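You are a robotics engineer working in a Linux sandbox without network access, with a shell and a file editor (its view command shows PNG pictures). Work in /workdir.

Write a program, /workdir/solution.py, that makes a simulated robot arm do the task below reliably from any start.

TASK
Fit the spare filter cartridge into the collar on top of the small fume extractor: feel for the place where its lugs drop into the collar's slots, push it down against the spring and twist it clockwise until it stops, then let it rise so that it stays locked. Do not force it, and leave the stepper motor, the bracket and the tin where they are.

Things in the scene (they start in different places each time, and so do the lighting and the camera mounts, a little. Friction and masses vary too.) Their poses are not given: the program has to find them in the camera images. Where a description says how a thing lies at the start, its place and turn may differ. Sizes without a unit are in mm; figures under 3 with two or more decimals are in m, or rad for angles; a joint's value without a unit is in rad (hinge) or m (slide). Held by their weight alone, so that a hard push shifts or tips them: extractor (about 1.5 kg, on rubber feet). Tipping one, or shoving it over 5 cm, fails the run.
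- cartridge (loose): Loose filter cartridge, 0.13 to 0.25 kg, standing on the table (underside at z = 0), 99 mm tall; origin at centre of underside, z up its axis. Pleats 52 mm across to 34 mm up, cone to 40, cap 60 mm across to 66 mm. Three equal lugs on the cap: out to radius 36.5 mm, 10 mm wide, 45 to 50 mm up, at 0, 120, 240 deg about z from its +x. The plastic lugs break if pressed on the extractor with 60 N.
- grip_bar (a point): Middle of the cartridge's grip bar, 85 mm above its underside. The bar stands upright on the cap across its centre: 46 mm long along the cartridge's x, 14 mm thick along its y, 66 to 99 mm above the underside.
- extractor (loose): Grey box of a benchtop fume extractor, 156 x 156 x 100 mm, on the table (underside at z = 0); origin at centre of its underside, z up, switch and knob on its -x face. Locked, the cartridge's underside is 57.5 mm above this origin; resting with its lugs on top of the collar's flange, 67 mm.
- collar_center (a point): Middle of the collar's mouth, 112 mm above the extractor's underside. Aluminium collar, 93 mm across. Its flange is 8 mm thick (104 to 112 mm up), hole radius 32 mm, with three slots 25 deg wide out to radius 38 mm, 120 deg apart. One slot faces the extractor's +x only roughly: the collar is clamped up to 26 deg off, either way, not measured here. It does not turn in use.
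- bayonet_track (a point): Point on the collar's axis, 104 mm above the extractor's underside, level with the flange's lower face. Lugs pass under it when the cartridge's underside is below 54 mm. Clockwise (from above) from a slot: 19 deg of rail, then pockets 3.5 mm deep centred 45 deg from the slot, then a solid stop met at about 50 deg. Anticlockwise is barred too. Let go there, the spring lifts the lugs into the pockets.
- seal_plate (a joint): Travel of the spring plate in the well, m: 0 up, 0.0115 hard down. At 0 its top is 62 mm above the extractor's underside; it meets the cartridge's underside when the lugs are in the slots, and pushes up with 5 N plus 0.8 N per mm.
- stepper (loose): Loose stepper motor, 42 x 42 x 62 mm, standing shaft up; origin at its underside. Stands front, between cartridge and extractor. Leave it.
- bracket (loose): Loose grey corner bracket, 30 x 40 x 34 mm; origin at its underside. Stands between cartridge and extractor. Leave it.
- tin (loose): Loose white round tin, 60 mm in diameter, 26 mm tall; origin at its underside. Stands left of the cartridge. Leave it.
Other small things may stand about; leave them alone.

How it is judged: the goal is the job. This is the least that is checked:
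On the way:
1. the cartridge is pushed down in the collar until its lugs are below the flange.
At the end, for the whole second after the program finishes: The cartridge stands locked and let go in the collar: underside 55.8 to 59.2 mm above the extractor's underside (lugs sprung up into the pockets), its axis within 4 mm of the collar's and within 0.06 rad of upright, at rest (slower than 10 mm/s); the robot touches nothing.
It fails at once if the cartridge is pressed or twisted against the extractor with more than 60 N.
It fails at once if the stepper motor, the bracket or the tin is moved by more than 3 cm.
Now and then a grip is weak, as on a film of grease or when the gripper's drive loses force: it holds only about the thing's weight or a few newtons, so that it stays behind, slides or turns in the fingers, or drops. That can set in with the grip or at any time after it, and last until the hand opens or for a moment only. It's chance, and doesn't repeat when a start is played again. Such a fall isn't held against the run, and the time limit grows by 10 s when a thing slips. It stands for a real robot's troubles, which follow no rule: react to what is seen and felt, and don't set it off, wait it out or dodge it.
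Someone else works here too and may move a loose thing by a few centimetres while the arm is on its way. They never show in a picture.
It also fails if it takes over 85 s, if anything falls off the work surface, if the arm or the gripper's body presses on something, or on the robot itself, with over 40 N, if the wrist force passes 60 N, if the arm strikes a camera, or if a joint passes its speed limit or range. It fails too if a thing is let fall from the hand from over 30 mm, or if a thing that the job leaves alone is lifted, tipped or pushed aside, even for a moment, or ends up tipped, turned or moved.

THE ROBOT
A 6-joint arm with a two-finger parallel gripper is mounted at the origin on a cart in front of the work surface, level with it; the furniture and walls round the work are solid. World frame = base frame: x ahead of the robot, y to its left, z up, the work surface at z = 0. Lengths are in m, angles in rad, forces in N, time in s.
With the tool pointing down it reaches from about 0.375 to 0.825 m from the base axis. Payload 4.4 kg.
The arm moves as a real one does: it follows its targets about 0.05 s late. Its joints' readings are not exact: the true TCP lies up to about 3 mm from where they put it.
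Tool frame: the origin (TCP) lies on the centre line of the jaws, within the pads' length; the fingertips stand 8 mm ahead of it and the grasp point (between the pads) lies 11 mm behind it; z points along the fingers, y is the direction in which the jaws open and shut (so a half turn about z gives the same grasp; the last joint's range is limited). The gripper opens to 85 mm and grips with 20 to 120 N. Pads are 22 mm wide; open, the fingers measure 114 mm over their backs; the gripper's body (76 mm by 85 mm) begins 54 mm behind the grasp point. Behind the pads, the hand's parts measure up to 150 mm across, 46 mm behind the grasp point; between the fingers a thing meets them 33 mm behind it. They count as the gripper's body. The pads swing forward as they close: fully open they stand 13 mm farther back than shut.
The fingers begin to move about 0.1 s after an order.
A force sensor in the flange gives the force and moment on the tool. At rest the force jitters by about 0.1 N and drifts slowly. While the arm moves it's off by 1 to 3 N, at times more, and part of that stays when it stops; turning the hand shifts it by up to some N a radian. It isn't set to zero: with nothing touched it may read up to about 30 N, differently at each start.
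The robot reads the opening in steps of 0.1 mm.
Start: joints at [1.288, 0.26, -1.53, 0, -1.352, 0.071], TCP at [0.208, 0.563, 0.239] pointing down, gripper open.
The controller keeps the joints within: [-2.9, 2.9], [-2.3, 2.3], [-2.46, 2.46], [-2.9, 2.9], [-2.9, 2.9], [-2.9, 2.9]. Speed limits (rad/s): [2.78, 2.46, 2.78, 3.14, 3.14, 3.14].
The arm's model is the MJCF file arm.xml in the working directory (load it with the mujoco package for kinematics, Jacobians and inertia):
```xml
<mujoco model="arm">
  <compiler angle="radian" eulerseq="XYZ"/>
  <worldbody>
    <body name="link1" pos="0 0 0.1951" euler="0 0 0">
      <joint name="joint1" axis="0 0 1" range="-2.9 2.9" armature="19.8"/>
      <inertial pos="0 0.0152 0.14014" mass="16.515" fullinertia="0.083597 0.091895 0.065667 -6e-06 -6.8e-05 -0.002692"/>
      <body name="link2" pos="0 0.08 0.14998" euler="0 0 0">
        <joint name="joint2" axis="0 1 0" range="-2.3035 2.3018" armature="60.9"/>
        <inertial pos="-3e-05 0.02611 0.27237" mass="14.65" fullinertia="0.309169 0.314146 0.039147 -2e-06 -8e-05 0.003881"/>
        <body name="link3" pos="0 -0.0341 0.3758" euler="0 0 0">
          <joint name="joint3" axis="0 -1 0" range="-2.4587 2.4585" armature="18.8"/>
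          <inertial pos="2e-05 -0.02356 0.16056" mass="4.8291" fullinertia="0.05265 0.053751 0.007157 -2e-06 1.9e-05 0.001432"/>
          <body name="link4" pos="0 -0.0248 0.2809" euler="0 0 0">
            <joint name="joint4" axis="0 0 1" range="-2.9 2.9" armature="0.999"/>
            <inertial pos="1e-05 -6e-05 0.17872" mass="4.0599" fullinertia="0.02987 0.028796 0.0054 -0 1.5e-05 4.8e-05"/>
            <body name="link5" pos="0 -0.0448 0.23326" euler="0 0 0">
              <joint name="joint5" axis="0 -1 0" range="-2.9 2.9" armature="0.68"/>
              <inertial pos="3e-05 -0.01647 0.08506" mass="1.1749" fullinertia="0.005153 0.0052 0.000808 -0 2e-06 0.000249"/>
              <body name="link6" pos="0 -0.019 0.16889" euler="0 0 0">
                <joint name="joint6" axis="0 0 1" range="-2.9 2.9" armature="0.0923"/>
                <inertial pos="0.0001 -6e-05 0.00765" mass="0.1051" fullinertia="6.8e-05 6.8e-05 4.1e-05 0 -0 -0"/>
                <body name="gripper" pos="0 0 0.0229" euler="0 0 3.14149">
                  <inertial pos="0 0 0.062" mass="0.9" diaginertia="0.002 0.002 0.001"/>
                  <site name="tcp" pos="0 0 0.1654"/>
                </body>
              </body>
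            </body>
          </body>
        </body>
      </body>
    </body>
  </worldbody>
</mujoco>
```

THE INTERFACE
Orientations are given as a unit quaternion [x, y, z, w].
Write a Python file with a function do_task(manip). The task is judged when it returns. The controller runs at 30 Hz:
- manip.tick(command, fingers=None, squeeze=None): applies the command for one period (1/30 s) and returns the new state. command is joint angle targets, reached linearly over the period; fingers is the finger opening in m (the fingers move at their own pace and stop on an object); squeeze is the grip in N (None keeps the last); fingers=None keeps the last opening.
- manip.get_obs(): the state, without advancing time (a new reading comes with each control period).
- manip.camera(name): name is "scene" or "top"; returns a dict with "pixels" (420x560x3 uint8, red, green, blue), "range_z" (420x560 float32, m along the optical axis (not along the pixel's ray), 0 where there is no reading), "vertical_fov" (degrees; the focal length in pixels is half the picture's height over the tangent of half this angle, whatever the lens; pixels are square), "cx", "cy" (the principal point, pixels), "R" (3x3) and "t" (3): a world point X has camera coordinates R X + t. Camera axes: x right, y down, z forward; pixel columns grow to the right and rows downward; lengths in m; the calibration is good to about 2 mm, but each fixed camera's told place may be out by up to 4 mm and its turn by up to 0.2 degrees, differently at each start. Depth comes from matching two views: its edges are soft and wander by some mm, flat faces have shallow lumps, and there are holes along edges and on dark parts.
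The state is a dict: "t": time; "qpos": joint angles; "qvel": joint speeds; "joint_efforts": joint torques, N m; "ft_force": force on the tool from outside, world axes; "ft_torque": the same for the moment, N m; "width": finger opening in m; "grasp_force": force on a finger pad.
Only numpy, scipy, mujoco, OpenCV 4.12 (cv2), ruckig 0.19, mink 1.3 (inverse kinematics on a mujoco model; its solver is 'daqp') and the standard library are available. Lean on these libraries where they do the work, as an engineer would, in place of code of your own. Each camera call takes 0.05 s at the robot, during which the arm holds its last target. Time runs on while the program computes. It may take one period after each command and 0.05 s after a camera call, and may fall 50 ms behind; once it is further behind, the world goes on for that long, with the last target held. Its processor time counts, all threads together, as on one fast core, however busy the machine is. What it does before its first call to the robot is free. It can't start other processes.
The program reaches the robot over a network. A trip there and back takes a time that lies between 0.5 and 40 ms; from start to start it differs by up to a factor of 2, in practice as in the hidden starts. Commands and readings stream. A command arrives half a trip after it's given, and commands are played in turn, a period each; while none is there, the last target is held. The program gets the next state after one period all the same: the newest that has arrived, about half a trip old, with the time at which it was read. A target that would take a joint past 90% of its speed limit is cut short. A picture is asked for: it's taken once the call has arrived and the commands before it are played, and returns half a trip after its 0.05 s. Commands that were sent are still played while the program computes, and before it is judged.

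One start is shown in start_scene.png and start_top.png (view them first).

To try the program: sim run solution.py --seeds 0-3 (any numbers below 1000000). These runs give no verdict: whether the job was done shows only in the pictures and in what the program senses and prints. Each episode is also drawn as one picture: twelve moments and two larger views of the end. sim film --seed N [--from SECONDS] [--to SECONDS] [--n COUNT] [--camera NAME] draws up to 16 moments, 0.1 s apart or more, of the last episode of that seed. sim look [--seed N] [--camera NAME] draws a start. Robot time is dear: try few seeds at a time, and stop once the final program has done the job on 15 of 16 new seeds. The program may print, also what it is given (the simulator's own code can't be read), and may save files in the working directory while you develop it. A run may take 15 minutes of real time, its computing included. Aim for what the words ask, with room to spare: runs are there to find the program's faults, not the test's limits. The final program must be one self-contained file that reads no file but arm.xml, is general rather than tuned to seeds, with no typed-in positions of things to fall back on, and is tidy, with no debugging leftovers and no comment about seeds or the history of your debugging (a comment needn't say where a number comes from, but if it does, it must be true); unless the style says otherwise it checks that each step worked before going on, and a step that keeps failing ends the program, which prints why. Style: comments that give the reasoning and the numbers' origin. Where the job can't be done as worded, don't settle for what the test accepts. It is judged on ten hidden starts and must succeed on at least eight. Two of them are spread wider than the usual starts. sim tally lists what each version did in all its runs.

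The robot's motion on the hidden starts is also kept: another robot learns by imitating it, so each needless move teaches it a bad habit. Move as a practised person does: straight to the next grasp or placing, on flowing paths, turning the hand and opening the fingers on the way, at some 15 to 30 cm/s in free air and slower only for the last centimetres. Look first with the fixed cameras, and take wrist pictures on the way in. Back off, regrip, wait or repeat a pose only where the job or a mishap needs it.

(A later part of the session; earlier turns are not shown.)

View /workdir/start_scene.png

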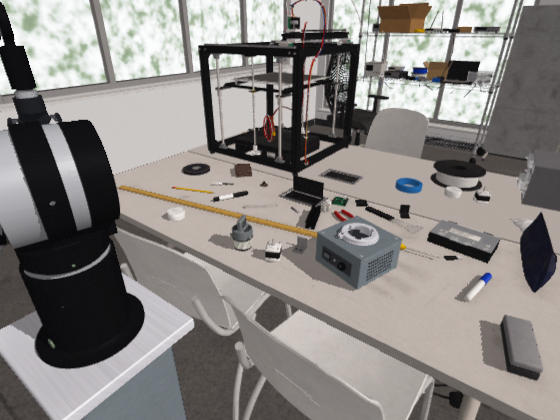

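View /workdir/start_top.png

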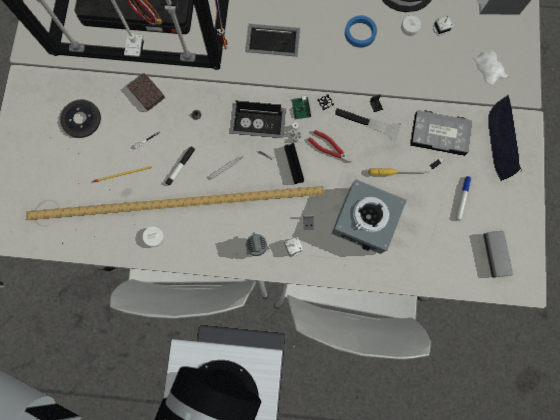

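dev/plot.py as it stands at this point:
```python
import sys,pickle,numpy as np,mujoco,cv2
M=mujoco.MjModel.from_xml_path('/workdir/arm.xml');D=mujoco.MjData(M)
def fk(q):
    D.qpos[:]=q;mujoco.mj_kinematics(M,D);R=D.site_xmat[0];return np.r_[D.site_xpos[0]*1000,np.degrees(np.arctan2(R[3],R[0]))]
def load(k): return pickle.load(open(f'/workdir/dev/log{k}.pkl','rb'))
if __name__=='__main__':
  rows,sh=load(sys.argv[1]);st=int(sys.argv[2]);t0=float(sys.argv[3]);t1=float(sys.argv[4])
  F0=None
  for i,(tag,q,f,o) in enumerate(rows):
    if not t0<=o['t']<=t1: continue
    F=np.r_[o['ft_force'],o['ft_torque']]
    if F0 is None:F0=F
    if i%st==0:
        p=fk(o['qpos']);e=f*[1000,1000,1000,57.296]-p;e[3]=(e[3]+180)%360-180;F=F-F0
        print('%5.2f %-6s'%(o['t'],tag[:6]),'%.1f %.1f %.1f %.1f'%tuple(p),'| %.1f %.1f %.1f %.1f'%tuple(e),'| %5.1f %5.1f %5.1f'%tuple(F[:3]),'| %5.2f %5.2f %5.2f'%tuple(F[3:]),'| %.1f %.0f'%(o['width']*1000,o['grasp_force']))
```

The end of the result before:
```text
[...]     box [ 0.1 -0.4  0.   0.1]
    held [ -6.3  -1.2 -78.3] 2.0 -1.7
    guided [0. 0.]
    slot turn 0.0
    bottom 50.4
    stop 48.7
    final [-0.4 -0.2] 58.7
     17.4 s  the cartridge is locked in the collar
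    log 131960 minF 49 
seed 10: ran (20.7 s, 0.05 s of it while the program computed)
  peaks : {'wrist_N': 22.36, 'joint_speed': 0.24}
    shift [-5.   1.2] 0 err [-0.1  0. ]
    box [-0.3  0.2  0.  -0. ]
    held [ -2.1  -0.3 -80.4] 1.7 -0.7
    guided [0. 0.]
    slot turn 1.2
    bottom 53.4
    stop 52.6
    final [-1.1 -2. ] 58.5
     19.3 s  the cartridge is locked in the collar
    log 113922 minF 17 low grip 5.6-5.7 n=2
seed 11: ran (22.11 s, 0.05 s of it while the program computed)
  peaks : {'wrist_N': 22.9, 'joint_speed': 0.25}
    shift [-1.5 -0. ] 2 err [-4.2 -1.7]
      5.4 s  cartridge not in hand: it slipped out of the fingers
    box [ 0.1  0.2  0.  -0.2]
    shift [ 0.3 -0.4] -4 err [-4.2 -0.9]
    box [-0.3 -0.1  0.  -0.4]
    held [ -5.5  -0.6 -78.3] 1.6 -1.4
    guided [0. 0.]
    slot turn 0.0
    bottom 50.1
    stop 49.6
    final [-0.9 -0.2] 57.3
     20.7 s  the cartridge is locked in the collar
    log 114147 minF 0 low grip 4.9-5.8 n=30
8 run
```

```bash
cd /workdir; python dev/plot.py 66567 3 13 22;  python dev/plot.py 113922 1 5.4 5.9; python dev/plot.py 113922 2 11.2 15; python dev/plot.py 114147 1 4.6 5.4
```

```text
13.00 push   491.7 -333.3 126.1 31.0 | -1.0 -0.6 -1.8 -0.0 |   0.0   0.0   0.0 |  0.00  0.00  0.00 | 14.0 13
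13.10 push   491.8 -333.4 125.3 31.0 | -1.0 -0.6 -1.7 -0.0 |  -0.3   0.4   0.7 |  0.00  0.04 -0.01 | 14.0 13
13.20 push   491.9 -333.4 124.7 31.0 | -1.1 -0.5 0.1 -0.0 |  -0.9   1.1  13.1 |  0.07  0.11 -0.01 | 14.1 17
13.30 twist  492.0 -333.5 125.1 30.9 | -1.2 -0.5 0.3 -0.9 |  -0.1   1.3   1.2 |  0.12  0.10  0.04 | 14.1 11
13.40 twist  491.4 -333.2 125.2 29.7 | -0.7 -0.8 0.8 -1.1 |   1.9  -2.4   0.7 | -0.59 -0.57  0.06 | 14.1 9
13.50 twist  491.2 -333.1 125.5 28.3 | -0.5 -0.9 0.7 -1.1 |   1.8  -2.3   0.6 | -0.53 -0.46  0.06 | 14.0 11
13.60 twist  491.2 -333.0 126.0 26.9 | -0.4 -0.9 0.3 -1.3 |   1.3  -1.5   0.4 | -0.45 -0.37  0.06 | 13.9 12
13.70 twist  491.2 -333.1 126.4 25.1 | -0.5 -0.9 -0.1 -1.8 |   0.6  -0.6  -0.4 | -0.36 -0.26  0.03 | 13.9 12
13.80 twist  491.6 -333.3 126.9 22.5 | -0.9 -0.7 -0.6 -2.7 |   0.7   0.6  -0.4 | -0.26 -0.16  0.05 | 13.9 13
13.90 twist  491.8 -333.4 127.1 18.8 | -1.1 -0.5 -0.8 -3.0 |   0.9   0.1  -0.6 | -0.38 -0.27  0.04 | 13.9 12
14.00 twist  491.9 -333.4 127.1 14.9 | -1.1 -0.5 -0.8 -3.0 |   0.9   0.2  -0.6 | -0.37 -0.30  0.05 | 13.9 12
14.10 twist  491.9 -333.4 127.1 10.9 | -1.1 -0.5 -0.8 -3.1 |  -0.2   1.0  -1.1 | -0.37 -0.31  0.04 | 13.9 13
14.20 twist  491.9 -333.4 127.1 6.9 | -1.1 -0.5 -0.8 -3.1 |   0.5   0.3  -0.4 | -0.37 -0.34  0.04 | 13.9 13
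14.30 twist  491.9 -333.4 127.1 2.9 | -1.1 -0.5 -0.8 -3.1 |   1.1   1.4  -0.3 | -0.34 -0.33  0.04 | 13.9 13
14.40 twist  491.8 -333.4 127.1 -1.1 | -1.1 -0.5 -0.8 -3.1 |   1.3   1.7  -0.8 | -0.34 -0.36  0.04 | 13.9 13
14.50 twist  491.8 -333.4 127.1 -4.9 | -1.1 -0.5 -0.8 -2.5 |   1.2   2.0  -0.6 | -0.32 -0.38  0.03 | 13.9 13
14.60 twist  491.9 -333.4 127.1 -7.9 | -1.1 -0.5 -0.8 -1.9 |   1.4   2.6  -0.6 | -0.33 -0.39  0.03 | 13.9 12
14.70 twist  491.9 -333.4 127.1 -10.0 | -1.1 -0.5 -0.8 -1.5 |   1.1   2.2  -0.7 | -0.33 -0.39  0.07 | 13.9 13
14.80 twist  491.9 -333.4 127.1 -11.6 | -1.1 -0.5 -0.8 -1.1 |   1.5   2.7  -1.0 | -0.33 -0.42  0.05 | 13.9 13
14.90 twist  491.9 -333.4 127.1 -12.8 | -1.1 -0.5 -0.8 -0.9 |   1.0   2.7  -1.2 | -0.32 -0.40  0.05 | 13.9 13
15.00 twist  491.8 -333.4 127.1 -13.7 | -1.1 -0.5 -0.8 -0.8 |   1.1   2.4  -0.4 | -0.32 -0.44  0.05 | 13.9 13
15.10 twist  491.9 -333.4 127.1 -14.7 | -1.1 -0.5 -0.8 -0.8 |   1.6   2.7  -0.8 | -0.31 -0.42  0.07 | 13.9 13
15.20 twist  491.9 -333.4 127.1 -15.6 | -1.1 -0.5 -0.8 -0.8 |   1.4   3.1  -0.5 | -0.34 -0.44  0.05 | 13.9 13
15.30 twist  491.9 -333.4 127.1 -16.5 | -1.1 -0.5 -0.8 -0.8 |   1.5   3.2  -0.6 | -0.32 -0.45  0.05 | 13.9 13
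15.40 twist  491.9 -333.4 127.1 -17.4 | -1.1 -0.5 -0.8 -0.8 |   1.3   3.5  -1.1 | -0.34 -0.44  0.04 | 13.9 13
15.50 twist  491.8 -333.4 127.1 -18.3 | -1.1 -0.5 -0.8 -0.8 |   0.6   3.2  -0.2 | -0.38 -0.26  0.11 | 13.9 14
15.60 twist  491.8 -333.4 127.1 -19.1 | -1.1 -0.5 -0.8 -0.8 |   0.2   2.1  -0.6 | -0.57 -0.17  0.22 | 13.9 18
15.70 twist  491.9 -333.4 127.1 -20.1 | -1.1 -0.5 -0.8 -0.8 |   1.4   1.3  -0.8 | -0.69 -0.33  0.17 | 14.2 14
15.80 twist  491.9 -333.4 127.1 -21.0 | -1.1 -0.5 -0.8 -0.8 |   1.6   1.3  -0.7 | -0.71 -0.38  0.17 | 14.6 13
15.90 twist  491.8 -333.4 127.1 -21.9 | -1.1 -0.5 -0.8 -0.8 |   1.9   1.3  -0.6 | -0.72 -0.37  0.17 | 15.0 13
16.00 twist  491.9 -333.4 127.1 -22.8 | -1.1 -0.5 -0.8 -0.8 |   1.9   1.8  -1.3 | -0.73 -0.36  0.16 | 15.2 12
16.10 twist  491.8 -333.4 127.1 -23.7 | -1.1 -0.5 -0.8 -0.8 |   1.3   1.9  -1.4 | -0.71 -0.37  0.16 | 15.6 12
16.20 twist  491.8 -333.4 127.1 -24.6 | -1.1 -0.5 -0.8 -0.8 |   1.7   1.6  -1.6 | -0.73 -0.38  0.19 | 16.0 12
16.30 twist  491.9 -333.4 127.1 -25.4 | -1.1 -0.5 -0.8 -0.8 |   1.1   1.6  -1.4 | -0.72 -0.37  0.19 | 16.2 12
16.40 twist  491.9 -333.4 127.1 -26.3 | -1.1 -0.5 -0.8 -0.8 |   1.5   1.6  -1.4 | -0.71 -0.39  0.20 | 16.6 12
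16.50 regrip 491.9 -333.4 127.1 -26.9 | -1.1 -0.5 -0.8 -0.2 |   1.6   2.1  -1.3 | -0.73 -0.37  0.22 | 16.9 13
16.60 regrip 491.8 -333.4 127.1 -27.0 | -1.1 -0.5 -0.8 -0.1 |   1.4   2.7  -1.2 | -0.64 -0.35  0.01 | 26.4 5
16.70 regrip 491.8 -333.4 127.1 -27.0 | -1.1 -0.5 -0.8 -0.1 |   1.7   2.7  -2.3 | -0.62 -0.36  0.01 | 39.5 4
16.80 regrip 491.8 -333.4 127.1 -27.0 | -1.1 -0.5 -0.6 -0.0 |   1.6   3.0  -2.2 | -0.58 -0.38  0.02 | 40.0 4
16.90 regrip 491.9 -333.4 127.1 -26.9 | -1.1 -0.5 0.3 0.2 |   1.7   3.2  -2.5 | -0.56 -0.41 -0.02 | 40.0 4
17.00 regrip 491.6 -333.2 127.9 -26.3 | -0.8 -0.7 1.3 0.6 |   3.5   2.8  -2.7 | -0.51 -0.80 -0.03 | 40.0 4
17.10 regrip 491.7 -333.3 130.1 -25.3 | -0.9 -0.7 1.4 0.8 |   2.6   4.5  -3.8 | -0.35 -0.59 -0.04 | 40.0 3
17.20 regrip 491.2 -333.0 132.6 -24.1 | -0.4 -1.0 1.3 0.8 |   2.1   4.3 -11.3 | -0.37 -0.46  0.00 | 40.0 0
17.30 regrip 492.1 -333.5 137.2 -22.9 | -1.3 -0.4 -0.8 0.8 |   2.0   3.6 -11.5 | -0.39 -0.48  0.02 | 40.0 0
17.40 regrip 493.5 -334.4 141.5 -21.7 | -2.7 0.4 -3.1 0.6 |   2.8   4.5 -11.2 | -0.38 -0.48  0.01 | 40.0 0
17.50 regrip 493.3 -334.3 143.0 -20.8 | -2.6 0.3 -3.4 0.3 |   1.6   2.9 -11.1 | -0.38 -0.47  0.00 | 40.0 0
17.60 regrip 493.1 -334.1 143.0 -20.4 | -2.3 0.1 -3.0 0.1 |   1.5   3.5 -11.4 | -0.38 -0.46  0.01 | 40.0 0
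17.70 regrip 493.0 -334.1 143.0 -20.3 | -2.3 0.1 -3.0 -0.0 |   1.6   3.8 -11.5 | -0.38 -0.47  0.01 | 40.0 0
17.80 regrip 493.0 -334.1 143.0 -20.3 | -2.3 0.1 -3.0 -0.1 |   1.7   3.7 -11.5 | -0.38 -0.48  0.00 | 40.0 0
17.90 regrip 493.0 -334.1 143.0 -20.2 | -2.3 0.1 -3.0 -0.1 |   1.7   3.6 -11.4 | -0.39 -0.48 -0.01 | 39.5 0
18.00 regrip 493.0 -334.1 143.0 -20.2 | -2.3 0.1 -3.0 -0.1 |   1.7   3.6 -11.6 | -0.39 -0.46  0.01 | 25.5 0
18.10 regrip 493.1 -334.1 143.1 -20.2 | -2.3 0.2 -3.1 -0.1 |   2.2   0.8  -4.5 | -0.86 -0.57  0.21 | 13.0 50
18.20 push   493.1 -334.1 143.0 -20.2 | -2.3 0.2 -3.3 -0.1 |   2.3   1.0  -4.0 | -0.86 -0.61  0.21 | 13.0 50
18.30 push   493.1 -334.1 142.8 -20.2 | -2.3 0.2 -4.4 -0.1 |   3.0   1.0  -2.5 | -0.88 -0.72  0.21 | 13.0 50
18.40 push   493.0 -334.1 140.7 -20.2 | -2.3 0.2 -3.7 -0.1 |   4.0   0.7  -1.1 | -0.90 -0.79  0.20 | 13.0 51
18.50 push   492.9 -334.0 138.6 -20.2 | -2.1 0.1 -2.8 -0.1 |   5.5  -0.1   0.9 | -1.08 -1.20  0.23 | 13.0 51
18.60 push   492.9 -334.0 137.3 -20.2 | -2.0 -0.0 -2.2 -0.1 |   6.0  -0.2   1.7 | -1.07 -1.24  0.22 | 13.0 51
18.70 push   492.9 -334.1 136.7 -20.2 | -2.1 -0.0 -2.2 -0.1 |   5.4   0.2   1.8 | -0.99 -1.10  0.22 | 13.0 51
18.80 push   493.0 -334.1 136.1 -20.2 | -2.1 -0.0 -2.2 -0.1 |   5.0   0.5   2.6 | -0.97 -1.08  0.22 | 13.0 51
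18.90 twist  493.0 -334.1 135.9 -20.2 | -2.1 0.0 0.3 -0.3 |   4.2   1.0  13.3 | -0.87 -0.95  0.23 | 13.0 52
19.00 twist  492.6 -333.9 136.3 -20.6 | -1.7 -0.2 0.4 -0.8 |   8.8  -2.1   2.0 | -1.48 -1.91  0.41 | 13.0 53
19.10 twist  492.6 -333.9 136.8 -21.5 | -1.3 -0.5 0.3 -0.5 |   5.2  -2.6  -2.0 | -1.46 -1.29  0.56 | 13.0 55
19.20 twist  492.6 -334.4 137.4 -21.7 | -1.3 -0.0 -0.4 -0.1 |   6.0   0.9  -3.3 | -0.74 -1.41  0.56 | 13.0 55
19.30 twist  492.6 -334.4 137.5 -21.4 | -1.3 0.0 -0.4 0.5 |   6.6   2.0  -2.4 | -0.56 -1.49  0.44 | 13.0 53
19.40 twist  492.6 -334.5 137.6 -20.5 | -1.3 0.1 -0.5 0.8 |   6.8   3.4  -0.0 | -0.37 -1.47  0.10 | 13.0 50
19.50 twist  492.4 -334.5 137.6 -19.3 | -1.1 0.1 -0.6 0.7 |   4.3   3.8  -0.3 | -0.34 -1.07 -0.06 | 13.0 49
19.60 twist  492.3 -334.5 137.6 -18.5 | -1.0 0.1 -0.6 0.3 |   3.5   4.4  -0.3 | -0.25 -0.94 -0.07 | 13.0 49
19.70 rise   492.2 -334.5 137.6 -18.2 | -0.9 0.1 -0.5 0.1 |   3.3   4.5  -0.0 | -0.25 -0.90 -0.06 | 13.0 49
19.80 rise   492.2 -334.5 137.6 -18.2 | -0.9 0.1 0.2 0.0 |   3.4   4.1  -0.2 | -0.24 -0.88 -0.06 | 13.0 49
19.90 rise   491.9 -334.4 138.1 -18.2 | -0.6 -0.0 0.8 0.0 |   4.8   2.8  -0.4 | -0.54 -1.31 -0.02 | 13.0 49
20.00 rise   492.1 -334.4 139.4 -18.2 | -0.8 0.0 0.5 -0.0 |   3.8   3.6  -1.9 | -0.36 -1.07 -0.05 | 13.0 49
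20.10 rise   492.2 -334.5 140.7 -18.2 | -0.9 0.1 0.2 -0.0 |   3.0   3.8  -2.7 | -0.29 -0.89 -0.01 | 13.0 49
20.20 rise   492.1 -334.5 141.7 -18.2 | -0.8 0.1 -0.4 -0.0 |   2.9   3.4  -3.5 | -0.29 -0.91 -0.04 | 13.0 48
20.30 leave  492.1 -334.5 141.9 -18.1 | -0.8 0.1 -0.6 -0.0 |   3.3   3.3  -3.8 | -0.29 -0.92 -0.04 | 13.0 48
20.40 leave  491.9 -334.3 141.9 -18.1 | -0.6 -0.1 -0.5 -0.0 |   1.6   2.9 -11.2 | -0.38 -0.47  0.01 | 22.6 0
20.50 leave  491.5 -334.9 141.9 -18.2 | -0.2 0.4 -0.3 0.0 |   1.4   3.2 -11.2 | -0.38 -0.48  0.01 | 33.9 0
20.60 leave  491.0 -335.3 142.3 -18.3 | 0.3 0.9 1.4 0.1 |   1.9   3.0 -11.8 | -0.40 -0.46 -0.00 | 34.0 0
20.70 leave  491.0 -335.3 146.0 -18.3 | 0.3 0.9 4.7 0.1 |   2.1   3.3 -12.0 | -0.38 -0.47  0.00 | 34.0 0
20.80 leave  491.1 -335.4 154.6 -18.3 | 0.2 1.0 7.0 0.1 |   1.5   3.1 -12.1 | -0.38 -0.46  0.01 | 34.0 0
20.90 leave  491.2 -335.4 166.3 -18.3 | 0.1 1.0 7.3 0.1 |   2.4   3.7 -11.3 | -0.38 -0.47  0.01 | 34.0 0
21.00 leave  491.1 -335.4 177.7 -18.3 | 0.2 1.0 5.9 0.1 |   1.3   2.2 -10.9 | -0.39 -0.47  0.00 | 34.0 0
21.10 leave  491.0 -335.3 185.9 -18.3 | 0.4 0.9 2.9 0.1 |   1.0   3.7 -11.0 | -0.40 -0.49  0.01 | 34.0 0
21.20 leave  490.7 -335.1 189.0 -18.3 | 0.6 0.7 0.9 0.1 |   2.0   3.1 -11.2 | -0.39 -0.48  0.02 | 34.0 0
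 5.40 carry  460.7 31.7 169.5 36.1 | 0.5 -6.9 19.3 -0.6 |   0.0   0.0   0.0 |  0.00  0.00  0.00 | 13.2 49
 5.43 carry  460.8 28.9 178.3 35.9 | 0.4 -8.7 18.5 -0.8 |  -1.4   0.5  -0.8 |  0.02 -0.00 -0.01 | 13.2 49
 5.47 carry  460.9 25.4 186.9 35.5 | 0.3 -10.6 17.3 -1.0 |  -1.9  -0.7   1.0 |  0.02 -0.01 -0.02 | 13.2 49
 5.50 carry  461.0 21.0 194.9 35.1 | 0.3 -12.5 15.8 -1.2 |  -0.4   1.0   0.6 |  0.03 -0.00 -0.03 | 13.2 49
 5.53 carry  461.1 15.6 202.3 34.6 | 0.2 -14.2 14.0 -1.3 |  -1.4   0.6   0.9 |  0.02  0.01 -0.03 | 13.2 49
 5.57 carry  461.2 9.4 208.9 34.0 | 0.2 -15.8 12.0 -1.5 |  -1.8   0.8   1.8 | -0.01  0.01 -0.04 | 13.2 49
 5.60 carry  461.3 2.4 214.6 33.4 | 0.2 -16.9 10.0 -1.6 |  -1.9   1.2   2.2 | -0.01 -0.00 -0.05 | 13.2 49
 5.63 carry  461.4 -5.3 219.2 32.7 | 0.2 -17.8 8.1 -1.6 |  -1.2   0.8   1.9 | -0.02  0.01 -0.05 | 13.6 25
 5.67 carry  461.4 -13.4 222.9 31.9 | 0.2 -18.4 6.3 -1.7 |  -1.1   0.6   2.3 | -0.03  0.03 -0.07 | 13.8 17
 5.70 carry  461.4 -21.8 225.6 31.1 | 0.3 -18.8 4.9 -1.7 |  -0.8   0.3   0.0 |  0.02 -0.08 -0.07 | 13.0 56
 5.73 carry  461.4 -30.4 227.4 30.3 | 0.3 -19.1 3.7 -1.8 |  -1.5   0.6   1.5 | -0.06  0.06 -0.09 | 13.0 55
 5.77 carry  461.4 -39.1 228.7 29.5 | 0.4 -19.2 2.5 -1.8 |  -1.8   0.4   0.7 | -0.08  0.06 -0.12 | 13.0 55
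 5.80 carry  461.4 -47.9 229.5 28.7 | 0.4 -19.3 1.6 -1.8 |  -1.8  -0.6   0.2 | -0.07  0.05 -0.10 | 13.0 55
 5.83 carry  461.6 -56.7 229.7 27.8 | 0.4 -19.4 1.2 -1.8 |  -0.4  -1.5   1.1 | -0.05  0.03 -0.13 | 13.0 55
 5.87 carry  461.5 -65.5 229.6 27.0 | 0.5 -19.5 1.1 -1.8 |  -0.4   0.4  -0.1 | -0.06  0.06 -0.11 | 13.0 55
 5.90 carry  461.4 -74.4 229.5 26.2 | 0.7 -19.5 1.1 -1.8 |  -1.9   1.0   0.9 | -0.08  0.07 -0.12 | 13.0 55
11.24 feel_f 467.2 -493.8 147.0 -12.8 | -0.1 0.0 -0.7 -0.0 |  -0.0  -0.1   0.1 |  0.01  0.00 -0.00 | 13.0 55
11.31 feel_f 467.2 -493.8 147.0 -12.8 | -0.1 0.0 -1.1 -0.0 |  -0.0  -0.2   0.1 |  0.01  0.02  0.03 | 13.0 55
11.38 feel_f 467.2 -493.8 147.0 -12.8 | -0.1 0.0 -1.6 -0.0 |  -0.6   0.6   0.4 |  0.10  0.09 -0.00 | 13.0 55
11.44 feel_f 467.4 -494.0 146.5 -12.8 | -0.3 0.2 -1.6 -0.0 |  -2.5   0.6   1.3 |  0.18  0.48  0.03 | 13.0 55
11.51 feel_f 467.1 -493.7 145.3 -12.8 | -0.1 -0.0 -0.9 -0.0 |  -0.1   0.3   0.9 |  0.09  0.10  0.03 | 13.0 55
11.57 feel_f 466.9 -493.5 144.2 -12.8 | 0.2 -0.3 -0.2 -0.0 |   1.7   0.1   0.4 |  0.04 -0.30  0.02 | 13.0 55
11.64 feel_f 466.8 -493.4 143.4 -12.8 | 0.3 -0.4 0.1 -0.0 |   2.1  -0.0   0.3 | -0.02 -0.41  0.03 | 13.0 55
11.71 feel_f 466.7 -493.7 143.1 -12.8 | 0.4 -0.1 -0.1 -0.0 |   3.2   0.8   4.9 |  0.34 -0.65  0.02 | 13.0 56
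11.78 feel_f 466.4 -494.1 143.0 -12.8 | 0.6 0.3 0.1 0.2 |   3.9   1.0   5.1 |  0.31 -0.71  0.03 | 13.0 56
11.84 feel_f 466.2 -494.3 143.0 -12.7 | 0.9 0.5 0.0 0.7 |   3.6   1.0   4.8 |  0.32 -0.77 -0.00 | 13.0 56
11.91 feel_f 466.1 -494.3 143.1 -12.1 | 0.9 0.6 -0.0 0.8 |   3.2   0.6   4.6 |  0.22 -0.69  0.00 | 13.0 56
11.97 feel_f 466.4 -494.6 143.6 -11.4 | 0.7 0.8 -0.8 0.6 |   1.1   1.3  -0.8 |  0.39 -0.18 -0.05 | 13.0 55
12.04 feel_f 466.5 -494.7 144.0 -11.0 | 0.5 0.9 -1.6 0.2 |  -1.0   3.6   0.0 |  0.73  0.31 -0.13 | 13.0 56
12.11 feel_f 466.5 -494.7 144.0 -11.0 | 0.4 1.0 -2.1 0.2 |  -1.3   3.6   0.3 |  0.78  0.36 -0.13 | 13.0 56
12.18 feel_f 466.7 -494.8 143.9 -11.0 | 0.2 1.2 -2.5 0.2 |  -2.0   4.6   1.8 |  0.96  0.56 -0.15 | 13.0 56
12.24 feel_f 466.6 -494.8 143.4 -11.0 | 0.1 1.3 -2.5 0.2 |  -0.7   2.5   1.3 |  0.65  0.26 -0.09 | 13.0 56
12.31 feel_f 466.5 -494.7 142.6 -10.9 | 0.3 1.2 0.4 0.1 |   0.7   0.5   5.5 |  0.30 -0.13 -0.07 | 13.0 56
12.38 feel_f 466.4 -494.6 142.6 -10.9 | 0.4 1.1 0.4 0.6 |   1.0   1.2   5.2 |  0.38 -0.13 -0.06 | 13.0 56
12.44 feel_f 466.4 -494.6 142.6 -10.4 | 0.4 1.1 0.4 0.8 |  -0.7   2.4   5.7 |  0.73  0.16 -0.15 | 13.0 56
12.51 feel_f 466.3 -494.6 142.6 -9.8 | 0.3 1.1 0.4 0.8 |  -3.7   3.9   6.1 |  1.06  0.70 -0.26 | 13.0 56
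12.57 feel_f 466.4 -494.6 142.6 -9.1 | 0.1 1.3 0.4 0.9 |  -3.8   4.0   5.9 |  0.99  0.72 -0.26 | 13.0 56
12.64 feel_f 466.2 -494.4 142.3 -8.5 | 0.1 1.2 0.6 0.6 |  -0.5   4.1   6.8 |  1.00  0.25 -0.38 | 13.0 57
12.71 feel_f 466.0 -494.2 142.2 -8.3 | 0.3 1.0 0.7 0.3 |   1.1   3.6   7.2 |  0.83 -0.13 -0.43 | 13.0 57
12.78 feel_f 466.0 -494.2 142.3 -8.3 | 0.3 1.1 0.6 0.0 |   0.7   3.8   3.4 |  0.87 -0.07 -0.41 | 13.0 56
12.84 feel_f 465.9 -494.1 142.5 -8.5 | 0.4 0.9 0.5 -0.3 |   2.5   1.8   2.9 |  0.47 -0.44 -0.26 | 13.0 56
12.91 feel_f 465.8 -494.0 142.8 -9.0 | 0.5 0.8 0.2 -0.5 |   4.4   0.3   4.4 |  0.16 -0.75 -0.03 | 13.0 56
12.97 feel_f 465.8 -494.1 143.3 -9.6 | 0.5 0.9 -0.3 -0.6 |   2.6  -0.1   1.6 |  0.01 -0.50  0.07 | 13.0 56
13.04 feel_f 465.9 -494.1 143.6 -10.4 | 0.4 0.9 -0.6 -0.6 |   2.4  -0.3  -0.4 | -0.01 -0.59  0.04 | 13.0 55
13.11 feel_f 465.9 -494.1 143.6 -11.0 | 0.4 0.9 -0.6 -0.5 |   2.7  -0.1   0.1 | -0.03 -0.59  0.03 | 13.0 55
13.18 feel_f 465.9 -494.1 143.6 -11.5 | 0.4 0.9 -0.6 -0.2 |   2.5   0.3   0.3 | -0.02 -0.60  0.03 | 13.0 55
13.24 feel_f 465.9 -494.1 143.6 -11.8 | 0.4 0.9 -0.6 -0.0 |   2.9  -0.2   0.4 | -0.01 -0.57  0.03 | 13.0 55
13.31 push   465.9 -494.1 143.6 -11.9 | 0.4 0.9 -0.8 0.0 |   3.0  -0.1   0.3 | -0.02 -0.57  0.04 | 13.0 55
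13.38 push   465.9 -494.1 143.5 -11.9 | 0.4 0.9 -1.7 0.0 |   2.7  -0.0   0.4 | -0.02 -0.60  0.04 | 13.0 55
13.44 push   465.8 -494.0 142.9 -11.9 | 0.5 0.8 -2.0 0.1 |   3.9  -1.4   5.9 | -0.24 -0.81  0.02 | 13.0 56
13.51 push   465.8 -494.1 141.4 -11.9 | 0.5 0.9 -1.5 0.1 |   2.7   0.3   6.7 |  0.19 -0.48  0.05 | 13.0 56
13.57 push   465.9 -494.1 139.8 -11.9 | 0.4 0.9 -0.8 0.1 |   2.9   0.3   7.9 |  0.21 -0.41  0.03 | 13.0 56
13.64 push   465.8 -494.1 138.2 -11.9 | 0.5 0.9 -0.1 0.1 |   3.4  -1.3   9.2 | -0.11 -0.65  0.04 | 13.0 57
13.71 push   465.8 -494.0 137.0 -11.9 | 0.6 0.8 0.2 0.1 |   4.1  -2.0   9.6 | -0.34 -0.87  0.05 | 13.0 57
13.78 push   465.8 -494.0 136.5 -11.9 | 0.5 0.8 -0.3 0.1 |   4.0  -1.3  10.2 | -0.15 -0.78  0.04 | 13.0 57
13.84 push   465.8 -494.1 136.2 -11.9 | 0.5 0.9 -0.9 0.1 |   3.5  -0.8  10.2 |  0.06 -0.61  0.07 | 13.0 57
13.91 push   465.9 -494.1 135.9 -11.9 | 0.4 0.9 -1.5 0.1 |   3.0   0.3  11.0 |  0.24 -0.42  0.05 | 13.0 57
13.97 push   465.9 -494.2 135.5 -11.9 | 0.4 1.0 -2.0 0.1 |   2.0   0.9  11.0 |  0.39 -0.28  0.06 | 13.0 57
14.04 push   465.9 -494.2 135.1 -11.9 | 0.4 1.0 -2.4 0.1 |   1.4   1.0  11.3 |  0.50 -0.18  0.06 | 13.0 57
14.11 push   466.0 -494.2 134.4 -11.9 | 0.4 1.0 -2.4 0.1 |   1.6   1.4  12.1 |  0.53 -0.16  0.06 | 13.0 57
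14.18 push   465.9 -494.2 133.6 -11.9 | 0.4 1.0 -2.2 0.1 |   1.7   1.0  12.4 |  0.49 -0.18  0.05 | 13.0 57
14.24 push   465.9 -494.2 132.9 -11.9 | 0.4 1.0 -2.1 0.1 |   1.8   0.9  12.8 |  0.47 -0.20  0.05 | 13.0 57
14.31 push   466.0 -494.2 132.3 -11.9 | 0.4 1.0 -1.9 0.1 |   1.3   1.9  13.7 |  0.47 -0.20  0.03 | 13.0 57
14.38 push   466.0 -494.2 131.7 -11.9 | 0.4 1.0 -1.8 0.1 |   1.1   1.6  13.6 |  0.48 -0.18  0.03 | 13.0 57
14.44 push   466.0 -494.2 131.5 -11.9 | 0.3 1.0 -1.9 0.1 |   0.9   2.3  22.9 |  0.71 -0.10  0.03 | 13.0 59
14.51 twist  466.0 -494.3 131.4 -11.9 | 0.3 1.1 0.2 -0.1 |   0.6   2.9  25.5 |  0.81 -0.02  0.02 | 13.0 59
14.57 twist  466.1 -494.3 131.8 -12.1 | 0.1 1.2 0.2 -0.7 |   1.0   1.4  13.6 |  0.58  0.02  0.09 | 13.0 57
14.64 twist  465.8 -494.0 131.9 -12.9 | 0.4 1.0 0.6 -0.9 |   3.4  -1.0  12.9 | -0.21 -0.63  0.06 | 13.0 57
14.71 twist  465.7 -493.9 132.0 -13.8 | 0.6 0.9 0.7 -0.9 |   3.2  -1.2  12.9 | -0.22 -0.62  0.05 | 13.0 57
14.78 twist  465.6 -493.8 132.3 -14.7 | 0.7 0.8 0.5 -0.9 |   2.8  -0.6  12.3 | -0.13 -0.56  0.05 | 13.0 57
14.84 twist  465.5 -493.8 132.7 -15.6 | 0.7 0.7 0.3 -1.0 |   3.1  -0.4  12.1 | -0.04 -0.48  0.06 | 13.0 57
14.91 twist  465.5 -493.8 133.0 -16.6 | 0.8 0.7 0.0 -1.3 |   2.9  -0.7  11.8 |  0.04 -0.40  0.06 | 13.0 57
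14.97 twist  465.5 -493.7 133.2 -17.9 | 0.8 0.7 -0.1 -1.7 |   2.8  -0.5  12.2 |  0.10 -0.38  0.03 | 13.0 57
 4.62 pick   449.4 28.1 77.6 7.0 | 0.2 -0.0 0.4 0.0 |   0.0   0.0   0.0 |  0.00  0.00  0.00 | 14.2 4
 4.65 pick   449.4 28.1 77.6 7.0 | 0.2 -0.0 0.4 0.0 |  -1.5  -1.1   7.2 | -0.09  0.21 -0.02 | 13.2 50
 4.68 pick   449.4 28.0 77.6 7.0 | 0.2 0.0 0.4 0.0 |  -0.6  -1.0   5.7 | -0.09  0.20 -0.02 | 13.2 50
 4.72 pick   449.4 28.0 77.6 7.0 | 0.2 0.0 0.4 0.0 |  -0.9  -0.9   5.9 | -0.07  0.20 -0.03 | 13.2 50
 4.75 carry  449.4 28.1 77.6 7.0 | 0.2 0.0 0.4 0.0 |  -0.6  -0.7   6.0 | -0.09  0.21 -0.03 | 13.2 50
 4.78 carry  449.4 28.0 77.6 7.0 | 0.2 0.0 0.5 0.0 |  -0.6  -1.2   5.7 | -0.10  0.20 -0.02 | 13.2 50
 4.82 carry  449.4 28.0 77.6 7.0 | 0.2 0.0 0.9 0.0 |  -0.5  -0.7   4.6 |  0.00  0.09 -0.03 | 13.2 50
 4.85 carry  449.5 28.1 77.7 7.0 | 0.2 -0.0 1.5 0.0 |  -0.6  -1.1  -0.2 | -0.15  0.15 -0.02 | 13.2 49
 4.88 carry  449.5 28.1 78.0 7.0 | 0.2 -0.0 2.3 0.0 |   0.4  -1.0   0.0 | -0.18  0.05 -0.03 | 13.6 25
 4.92 carry  448.9 28.0 78.7 7.0 | 0.7 0.1 3.4 0.0 |  -0.7  -0.9  -0.3 | -0.17  0.10 -0.04 | 13.9 11
 4.95 carry  448.5 27.9 79.8 7.0 | 1.1 0.1 4.5 0.0 |  -0.3  -1.4  -0.7 | -0.16  0.13 -0.04 | 13.9 7
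 4.98 carry  448.4 27.9 81.7 7.0 | 1.2 0.2 5.7 0.0 |  -0.8  -2.0  -0.3 | -0.15  0.14 -0.02 | 13.9 7
 5.02 carry  448.6 27.9 84.4 7.0 | 1.0 0.1 6.7 0.0 |  -0.9  -2.4  -0.4 | -0.15  0.14 -0.02 | 13.9 6
 5.05 carry  448.9 28.0 87.8 7.0 | 0.7 0.1 7.6 0.0 |  -1.3  -1.9  -0.1 | -0.16  0.11 -0.04 | 13.9 5
 5.08 carry  449.2 28.0 92.0 7.0 | 0.4 0.0 8.5 0.0 |  -2.3  -2.1  -0.1 | -0.19  0.10 -0.04 | 13.9 5
 5.12 carry  449.6 28.1 96.8 7.0 | 0.1 -0.0 9.4 0.0 |  -1.8  -0.7   0.9 | -0.19  0.10 -0.03 | 13.9 4
 5.15 carry  449.9 28.1 102.2 7.0 | -0.2 -0.1 10.4 0.0 |  -1.1  -0.2   1.1 | -0.20  0.10 -0.03 | 13.9 3
 5.18 carry  450.0 28.1 108.0 7.0 | -0.4 -0.1 11.6 0.0 |  -1.0  -0.2   0.8 | -0.20  0.11 -0.01 | 13.4 3
 5.22 carry  449.9 28.1 114.4 7.0 | -0.3 -0.1 13.0 0.0 |  -0.8  -0.4  -0.7 | -0.17  0.11 -0.03 | 8.1 0
 5.25 check_ 449.7 28.1 121.2 7.0 | -0.1 -0.0 12.5 0.0 |  -0.9  -1.4   1.1 | -0.15  0.11 -0.04 | 2.8 0
 5.28 check_ 449.7 28.1 128.3 7.0 | -0.0 -0.0 10.6 0.0 |  -0.5  -1.4   1.9 | -0.18  0.13 -0.03 | 0.2 0
 5.32 check_ 449.8 28.1 134.6 7.0 | -0.2 -0.1 8.2 0.0 |  -1.7  -0.4   1.8 | -0.16  0.09 -0.02 | 0.0 0
 5.35 check_ 450.0 28.1 139.6 7.0 | -0.4 -0.1 5.7 0.0 |  -0.6  -0.2   2.4 | -0.16  0.11 -0.04 | 0.0 0
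 5.38 check_ 450.0 28.2 143.2 7.0 | -0.4 -0.1 3.4 0.0 |  -0.8  -0.6   2.6 | -0.16  0.08 -0.04 | 0.0 0
```

```bash
cd /workdir; cat > dev/id5.py <<'E'
import sys;sys.path.insert(0,'dev')
from plot import *
from scipy.signal import lfilter
np.set_printoptions(precision=1,suppress=True,linewidth=250,formatter={'float':lambda x:'%6.1f'%x})
rows,sh=load(sys.argv[1])
t=np.array([r[3]['t'] for r in rows]);qc=np.array([r[1] for r in rows]);q=np.array([r[3]['qpos'] for r in rows]);qv=np.array([r[3]['qvel'] for r in rows]);ef=np.array([r[3]['joint_efforts'] for r in rows]);F=np.array([r[3]['ft_force'] for r in rows])
G=[]
for a,b in zip(q,qv):
    D.qpos[:]=a;D.qvel[:]=0;mujoco.mj_forward(M,D);G.append(D.qfrc_bias.copy())
G=np.array(G);h=.001;tt=np.arange(t[0],t[-1],h);T=.035
def calc(d):
  E=[];II=[]
  for j,kp,kd in((0,6000,400),(1,8000,550),(2,5000,230),(4,1400,25)):
    r=np.interp(tt-d,t,qc[:,j]);a=np.exp(-h/T);r=lfilter([1-a],[1,-a],r-r[0])+r[0]
    e=np.interp(t,tt,r)-q[:,j];ed=np.interp(t,tt,np.gradient(r,h))-qv[:,j]
    II.append((ef-G)[:,j]-kp*e-kd*ed);E.append(e*1000)
  return np.array(E).T,np.array(II).T
m=(t>float(sys.argv[2]))&(t<float(sys.argv[3]))
d=min(np.arange(.02,.07,.002),key=lambda d:np.abs(np.diff(calc(d)[1][m],2,axis=0)).sum());print('d',d)
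E,II=calc(d);F0=F[[i for i,r in enumerate(rows) if r[0]=='lower'][0]]
for i in np.flatnonzero(m)[::int(sys.argv[4])]:print('%5.2f'%t[i],rows[i][0][:5],E[i],II[i],F[i]-F0,qv[i,:3]*1000)
E
python dev/id5.py 113922 10.7 14.2 2;python dev/id5.py 66567 16.3 18.6 2
```

```text
d 0.03999999999999998
10.71 lower [  -0.0   -0.1    0.1   -0.1] [  17.9   35.3  -25.7    6.7] [   0.1    0.1    0.8] [   0.3    9.4   -8.4]
10.78 lower [   0.0   -0.1    0.1   -0.1] [  17.7   35.5  -25.9    6.7] [  -0.1    0.4    1.2] [  -0.2    8.9   -8.7]
10.84 lower [  -0.0   -0.1    0.0   -0.1] [  18.0   35.0  -25.9    6.7] [   0.2    0.1    0.8] [   0.6    7.4   -8.6]
10.91 lower [   0.0   -0.0    0.0   -0.1] [  17.8   35.4  -26.0    6.7] [   0.1    0.4    1.3] [   0.1    7.8   -8.9]
10.97 lower [  -0.0    0.0    0.0   -0.1] [  17.7   35.1  -25.6    6.6] [   0.1    0.6    1.8] [  -0.2    7.4   -6.5]
11.04 feel_ [  -0.0    0.1   -0.0   -0.1] [  17.7   34.7  -25.8    6.6] [  -0.9    0.5    4.5] [  -0.2    5.9   -5.0]
11.11 feel_ [  -0.0   -1.3    1.5   -1.6] [  17.8   28.4  -22.1    5.4] [  -2.2    1.1    1.2] [   0.0    0.7   -2.6]
11.18 feel_ [   0.0   -2.1    2.5   -2.8] [  18.1   32.4  -23.4    5.5] [  -2.5    0.7    0.9] [   1.0    0.1    0.9]
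11.24 feel_ [   0.0   -0.4    0.5   -0.5] [  17.7   28.6  -21.3    4.9] [  -2.6    0.5    0.7] [  -0.1   -0.7   -0.3]
11.31 feel_ [   0.0    0.4   -0.5    1.1] [  17.9   28.3  -20.8    5.0] [  -2.6    0.4    0.8] [   0.4   -0.0   -0.3]
11.38 feel_ [   0.0    1.1   -1.2    2.3] [  17.8   29.5  -21.8    5.6] [  -3.2    1.2    1.0] [   0.1    1.6   -0.4]
11.44 feel_ [   0.0    1.3   -1.3    1.5] [  17.7   31.6  -22.9    6.2] [  -5.1    1.2    2.0] [   0.0    9.4  -15.5]
11.51 feel_ [  -1.8    0.8   -0.7    0.9] [  12.9   33.3  -24.3    6.7] [  -2.7    0.9    1.6] [   0.3   11.3  -22.0]
11.57 feel_ [  -3.8    0.4    0.2    0.1] [  10.1   35.0  -24.7    6.9] [  -0.9    0.7    1.1] [  -0.1   12.2  -12.2]
11.64 feel_ [  -4.7   -0.1    0.4   -0.2] [   4.8   35.6  -24.8    7.0] [  -0.6    0.6    1.0] [  -0.4   10.1   -2.3]
11.71 feel_ [  -4.4   -0.3    0.1   -0.2] [  -0.7   34.7  -24.3    6.9] [   0.6    1.4    5.5] [ -10.1    3.8   -0.0]
11.78 feel_ [  -3.4   -1.1    1.0   -1.3] [  -6.4   30.1  -20.8    6.0] [   1.3    1.6    5.8] [  -9.5   -0.4    0.7]
11.84 feel_ [  -2.4   -4.5    5.6   -2.0] [ -11.4   23.0  -16.7    6.1] [   0.9    1.6    5.5] [  -5.2    0.2   -0.6]
11.91 feel_ [  -1.6   -6.3    7.7   -0.3] [ -14.4   13.7  -10.0    5.7] [   0.6    1.2    5.3] [   0.2   -3.2   -1.1]
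11.97 feel_ [  -0.8   -6.5    7.5    0.6] [ -16.4    2.0   -1.4    5.5] [  -1.5    1.9   -0.1] [  -0.1  -10.9   14.6]
12.04 feel_ [  -0.0   -3.1    2.8    1.5] [ -17.4   -2.3    1.9    5.9] [  -3.6    4.2    0.7] [  -0.4   -1.1    1.0]
12.11 feel_ [   0.5    0.5   -2.5    2.4] [ -17.6   -5.9    4.2    6.2] [  -3.9    4.2    1.0] [  -0.5    0.1   -0.4]
12.18 feel_ [   1.0    2.9   -5.7    2.6] [ -17.6   -7.9    6.6    6.1] [  -4.6    5.2    2.5] [   0.2   -0.6   -7.0]
12.24 feel_ [   1.2    3.8   -6.7    1.8] [ -17.6  -12.1    7.7    6.2] [  -3.4    3.1    2.0] [   0.9    0.3  -23.4]
12.31 feel_ [   1.4    4.1   -6.6    0.9] [ -16.8   -3.4    3.1    6.6] [  -1.9    1.1    6.2] [  -0.1    0.4  -24.6]
12.38 feel_ [   1.5   -0.1   -0.6   -6.2] [ -14.4   -7.2    1.5    4.6] [  -1.6    1.8    5.9] [   0.5   -6.4    1.3]
12.44 feel_ [   1.4    2.3   -2.0   -5.8] [ -12.8    4.5   -5.9    3.4] [  -3.3    3.0    6.4] [  -0.6    0.1   -1.1]
12.51 feel_ [   1.3    3.5   -3.5   -2.9] [ -11.6    5.7   -6.6    2.1] [  -6.3    4.5    6.8] [  -0.5    0.1   -0.8]
12.57 feel_ [   1.0    0.7   -4.3   -1.1] [ -11.6   -2.4   -6.4    2.0] [  -6.4    4.6    6.5] [  -0.2   -0.2   -1.3]
12.64 feel_ [   0.7   -2.8   -4.5    0.0] [ -11.5   -0.5   -5.6    2.1] [  -3.2    4.7    7.5] [  -0.2   -4.7  -13.4]
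12.71 feel_ [   0.6   -3.6   -3.7    0.5] [ -11.1    2.7   -5.8    2.0] [  -1.5    4.2    7.9] [  -0.2   -0.1    0.2]
12.78 feel_ [   0.5   -4.3   -3.8    0.7] [ -10.4   -5.7  -11.6    2.2] [  -2.0    4.4    4.1] [  -0.5   -5.0   -1.7]
12.84 feel_ [   0.4   -4.2   -3.2    0.7] [  -9.1  -14.2  -15.1    2.6] [  -0.1    2.4    3.6] [   0.8  -13.2  -14.0]
12.91 feel_ [   0.3   -3.2   -2.0    0.6] [  -8.9  -21.1  -18.3    2.9] [   1.8    0.9    5.1] [  -0.1  -15.8   -7.8]
12.97 feel_ [   0.2   -1.8   -1.2    0.5] [  -8.7  -25.0  -21.1    3.1] [  -0.1    0.5    2.3] [  -0.3   -9.8   -1.1]
13.04 feel_ [   0.1   -0.7   -0.5    0.3] [  -8.3  -29.5  -22.0    3.2] [  -0.2    0.3    0.3] [  -0.1   -2.1   -0.0]
13.11 feel_ [   0.0   -0.0    0.1    0.1] [  -8.3  -29.6  -22.3    3.3] [   0.1    0.5    0.7] [  -0.1    0.7    0.3]
13.18 feel_ [  -0.1    0.6    0.5    0.0] [  -8.2  -29.7  -22.2    3.3] [  -0.1    0.9    0.9] [   0.1    0.0   -0.1]
13.24 feel_ [  -0.1    1.0    0.7   -0.1] [  -8.5  -28.2  -21.5    3.3] [   0.3    0.4    1.1] [  -0.4   -0.1   -0.1]
13.31 push [  -0.1    1.2    0.9   -0.1] [  -8.4  -25.7  -20.6    3.2] [   0.4    0.5    0.9] [   0.3    0.5   -0.4]
13.38 push [  -0.2    4.3    0.4    0.4] [  -8.6  -14.7  -20.1    3.4] [   0.1    0.6    1.1] [   0.4    3.8    0.8]
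13.44 push [  -0.1    6.8   -0.5    1.7] [  -8.7   -5.0  -20.1    3.9] [   1.3   -0.8    6.5] [   0.4   26.9   -1.1]
13.51 push [  -0.1    6.3   -1.1    1.7] [  -9.4    6.1  -21.2    4.5] [   0.1    0.9    7.4] [  -0.8   35.9   -0.5]
13.57 push [  -0.1    4.6   -1.8    1.4] [  -9.1   16.1  -23.0    5.1] [   0.3    1.0    8.5] [   0.4   34.9   -0.3]
13.64 push [  -0.1    2.7   -1.9    0.8] [  -9.5   19.5  -23.1    5.4] [   0.8   -0.7    9.9] [  -0.2   24.6  -14.0]
13.71 push [  -0.0    1.5   -1.5    0.2] [  -9.3   20.5  -23.2    5.5] [   1.5   -1.4   10.3] [   0.0    7.8  -13.8]
13.78 push [  -0.0    1.3   -1.4    0.3] [  -9.4   21.7  -23.3    5.4] [   1.4   -0.7   10.9] [  -0.1   -0.3   -9.3]
13.84 push [   0.0    1.5   -1.4    0.6] [  -9.3   22.4  -23.5    5.4] [   0.9   -0.2   10.8] [   0.1    0.2   -9.1]
13.91 push [   0.0    2.0   -1.5    1.0] [  -9.6   22.7  -23.3    5.4] [   0.4    0.9   11.6] [  -0.4    0.2  -10.2]
13.97 push [   0.0    2.5   -1.4    1.3] [  -9.3   22.7  -23.4    5.4] [  -0.6    1.5   11.7] [   0.1    0.4  -11.4]
14.04 push [   0.0    3.0   -1.3    1.5] [  -9.4   22.7  -23.4    5.3] [  -1.2    1.6   11.9] [  -0.1    5.2  -10.0]
14.11 push [   0.0    3.1   -1.2    1.6] [  -9.3   22.2  -23.4    5.3] [  -1.0    2.0   12.8] [   0.3   11.4   -9.2]
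14.18 push [   0.0    2.9   -1.2    1.6] [  -9.3   21.4  -23.4    5.3] [  -0.9    1.6   13.1] [   0.3   12.2   -7.2]
d 0.037999999999999985
16.33 twist [   0.0   -8.3    9.9   -9.2] [   7.6   38.7  -29.0    6.8] [   0.5    3.2   11.7] [  -0.0    0.2   -0.2]
16.40 twist [   0.0   -8.3    9.9   -9.2] [   7.7   38.5  -28.9    6.8] [   0.1    3.0   11.5] [   0.2   -0.1    0.2]
16.47 regri [   0.0   -8.3    9.9   -9.2] [   7.7   38.9  -29.0    6.8] [   0.1    3.7   11.3] [   0.0    0.6   -0.5]
16.53 regri [   0.0   -8.3    9.9   -9.2] [   7.6   38.5  -29.2    6.8] [   0.3    4.0   11.9] [   0.0   -0.2   -1.0]
16.60 regri [   0.0   -8.3   10.0   -9.2] [   7.7   38.4  -28.8    6.8] [  -0.1    4.1   11.6] [   0.3   -0.3    0.8]
16.67 regri [   0.0   -8.3   10.0   -9.2] [   7.5   38.5  -29.0    6.8] [  -0.0    4.1   10.7] [  -0.2   -0.2   -0.0]
16.73 regri [   0.0   -8.3   10.0   -9.2] [   7.9   38.7  -29.1    6.8] [   0.3    4.5   10.5] [   0.6    0.1   -0.3]
16.80 regri [   0.0   -8.4   10.0   -9.3] [   7.7   38.5  -28.9    6.8] [   0.2    4.4   10.7] [   0.2    0.1    0.1]
16.87 regri [   0.0   -8.8   10.2   -9.6] [   7.5   38.0  -28.9    6.7] [   0.3    4.4   10.5] [  -0.2   -0.2   -0.2]
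16.93 regri [   0.0   -9.3   10.6  -10.3] [   7.8   38.2  -28.5    6.8] [   1.0    5.0   10.9] [   0.3   -7.8    0.8]
17.00 regri [   0.0   -9.6   11.0  -10.0] [   7.4   38.2  -28.9    6.8] [   2.1    4.2   10.1] [  -0.6  -18.1   12.9]
17.07 regri [   0.0   -9.5   10.8   -9.8] [   7.9   39.1  -29.4    6.7] [   1.5    5.5    9.7] [   0.4  -23.9   18.7]
17.13 regri [   0.0   -9.4   10.7   -9.6] [   7.8   36.9  -27.5    6.3] [   1.4    6.6    1.8] [   0.1  -25.4   16.4]
17.20 regri [   0.0   -9.0   10.4   -7.6] [   7.7   16.7  -13.9    3.1] [   0.7    5.7    1.5] [  -0.1  -34.5   31.2]
17.27 regri [   0.0   -7.7    8.5   -5.3] [   7.7    0.3   -2.2    0.6] [   0.7    5.2    2.1] [  -0.1  -45.2   47.9]
17.33 regri [   0.0   -5.2    5.3   -4.0] [   7.3  -13.0    7.2   -1.3] [   0.7    5.3    2.2] [  -1.2  -47.2   42.5]
17.40 regri [   0.0   -2.5    2.6   -3.0] [   7.6  -21.2   13.0   -2.6] [   1.3    5.9    1.6] [  -0.5  -35.3   18.9]
17.47 regri [   0.0   -0.4    1.3   -2.2] [   7.8  -24.8   15.8   -3.6] [   0.4    4.7    1.4] [  -0.3  -15.2   -1.0]
17.53 regri [   0.0    0.6    0.4   -1.6] [   7.7  -25.9   17.1   -4.3] [   0.2    5.1    1.4] [  -0.4    0.1   -0.6]
17.60 regri [  -0.0    1.2   -0.4   -1.2] [   8.2  -24.3   17.4   -4.8] [   0.1    4.9    1.5] [   0.8   -0.3    0.3]
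17.67 regri [  -0.0    1.6   -0.9   -0.9] [   7.7  -21.3   16.6   -5.2] [   0.2    5.2    1.4] [  -0.4    0.3    0.0]
17.73 regri [  -0.0    1.7   -1.2   -0.5] [   7.7  -18.5   15.4   -5.5] [   0.4    5.0    1.2] [  -0.3   -0.2   -0.4]
17.80 regri [   0.0    1.5   -1.2   -0.2] [   7.9  -15.4   14.2   -5.7] [   0.2    5.1    1.3] [   0.0   -0.5    0.7]
17.87 regri [   0.0    1.3   -1.1    0.0] [   7.9  -12.3   12.4   -5.7] [  -0.1    5.2    1.2] [   0.2    0.0   -0.4]
17.93 regri [  -0.0    1.0   -1.0    0.2] [   7.8   -9.8   11.3   -5.7] [   0.2    4.8    1.3] [  -0.1    0.4    0.6]
18.00 regri [   0.0    0.6   -0.7    0.2] [   7.7   -8.2   10.0   -5.6] [   0.3    5.0    1.3] [  -0.4    0.4   -0.6]
18.07 regri [   0.0    0.3   -0.5    0.3] [   8.9   -7.2    9.7   -5.6] [   1.4    7.3    2.2] [   2.4    0.3    1.6]
18.13 regri [   0.0    0.1   -0.3    0.2] [   8.2   -8.0    9.3   -5.4] [   0.9    2.2    8.5] [   1.1   -1.0    0.3]
18.20 push [  -0.0   -0.2   -0.1    0.2] [   8.0   -7.4    9.1   -5.4] [   0.9    2.4    8.9] [   0.5   -0.2   -0.2]
18.27 push [  -0.1    3.0   -4.2    5.2] [   7.8   -2.1    6.1   -4.7] [   1.2    2.4    9.4] [  -0.3    3.6    0.8]
18.33 push [  -0.0    5.7   -7.8    8.2] [   8.1   -3.7    8.2   -5.3] [   0.3    3.3   10.1] [   0.5   21.9  -15.9]
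18.40 push [  -0.0    6.1   -8.4    7.9] [   7.7   -6.6   10.0   -5.2] [   2.5    2.1   11.7] [  -0.3   24.5  -20.2]
18.47 push [  -0.0    6.0   -8.4    7.4] [   7.7   -6.7   10.1   -5.2] [   3.4    1.1   12.9] [  -0.2   22.8  -14.3]
18.53 push [  -0.0    5.9   -8.6    7.1] [   7.9   -7.3   10.0   -5.2] [   4.0    1.0   13.9] [   0.2   17.2   -9.3]
```

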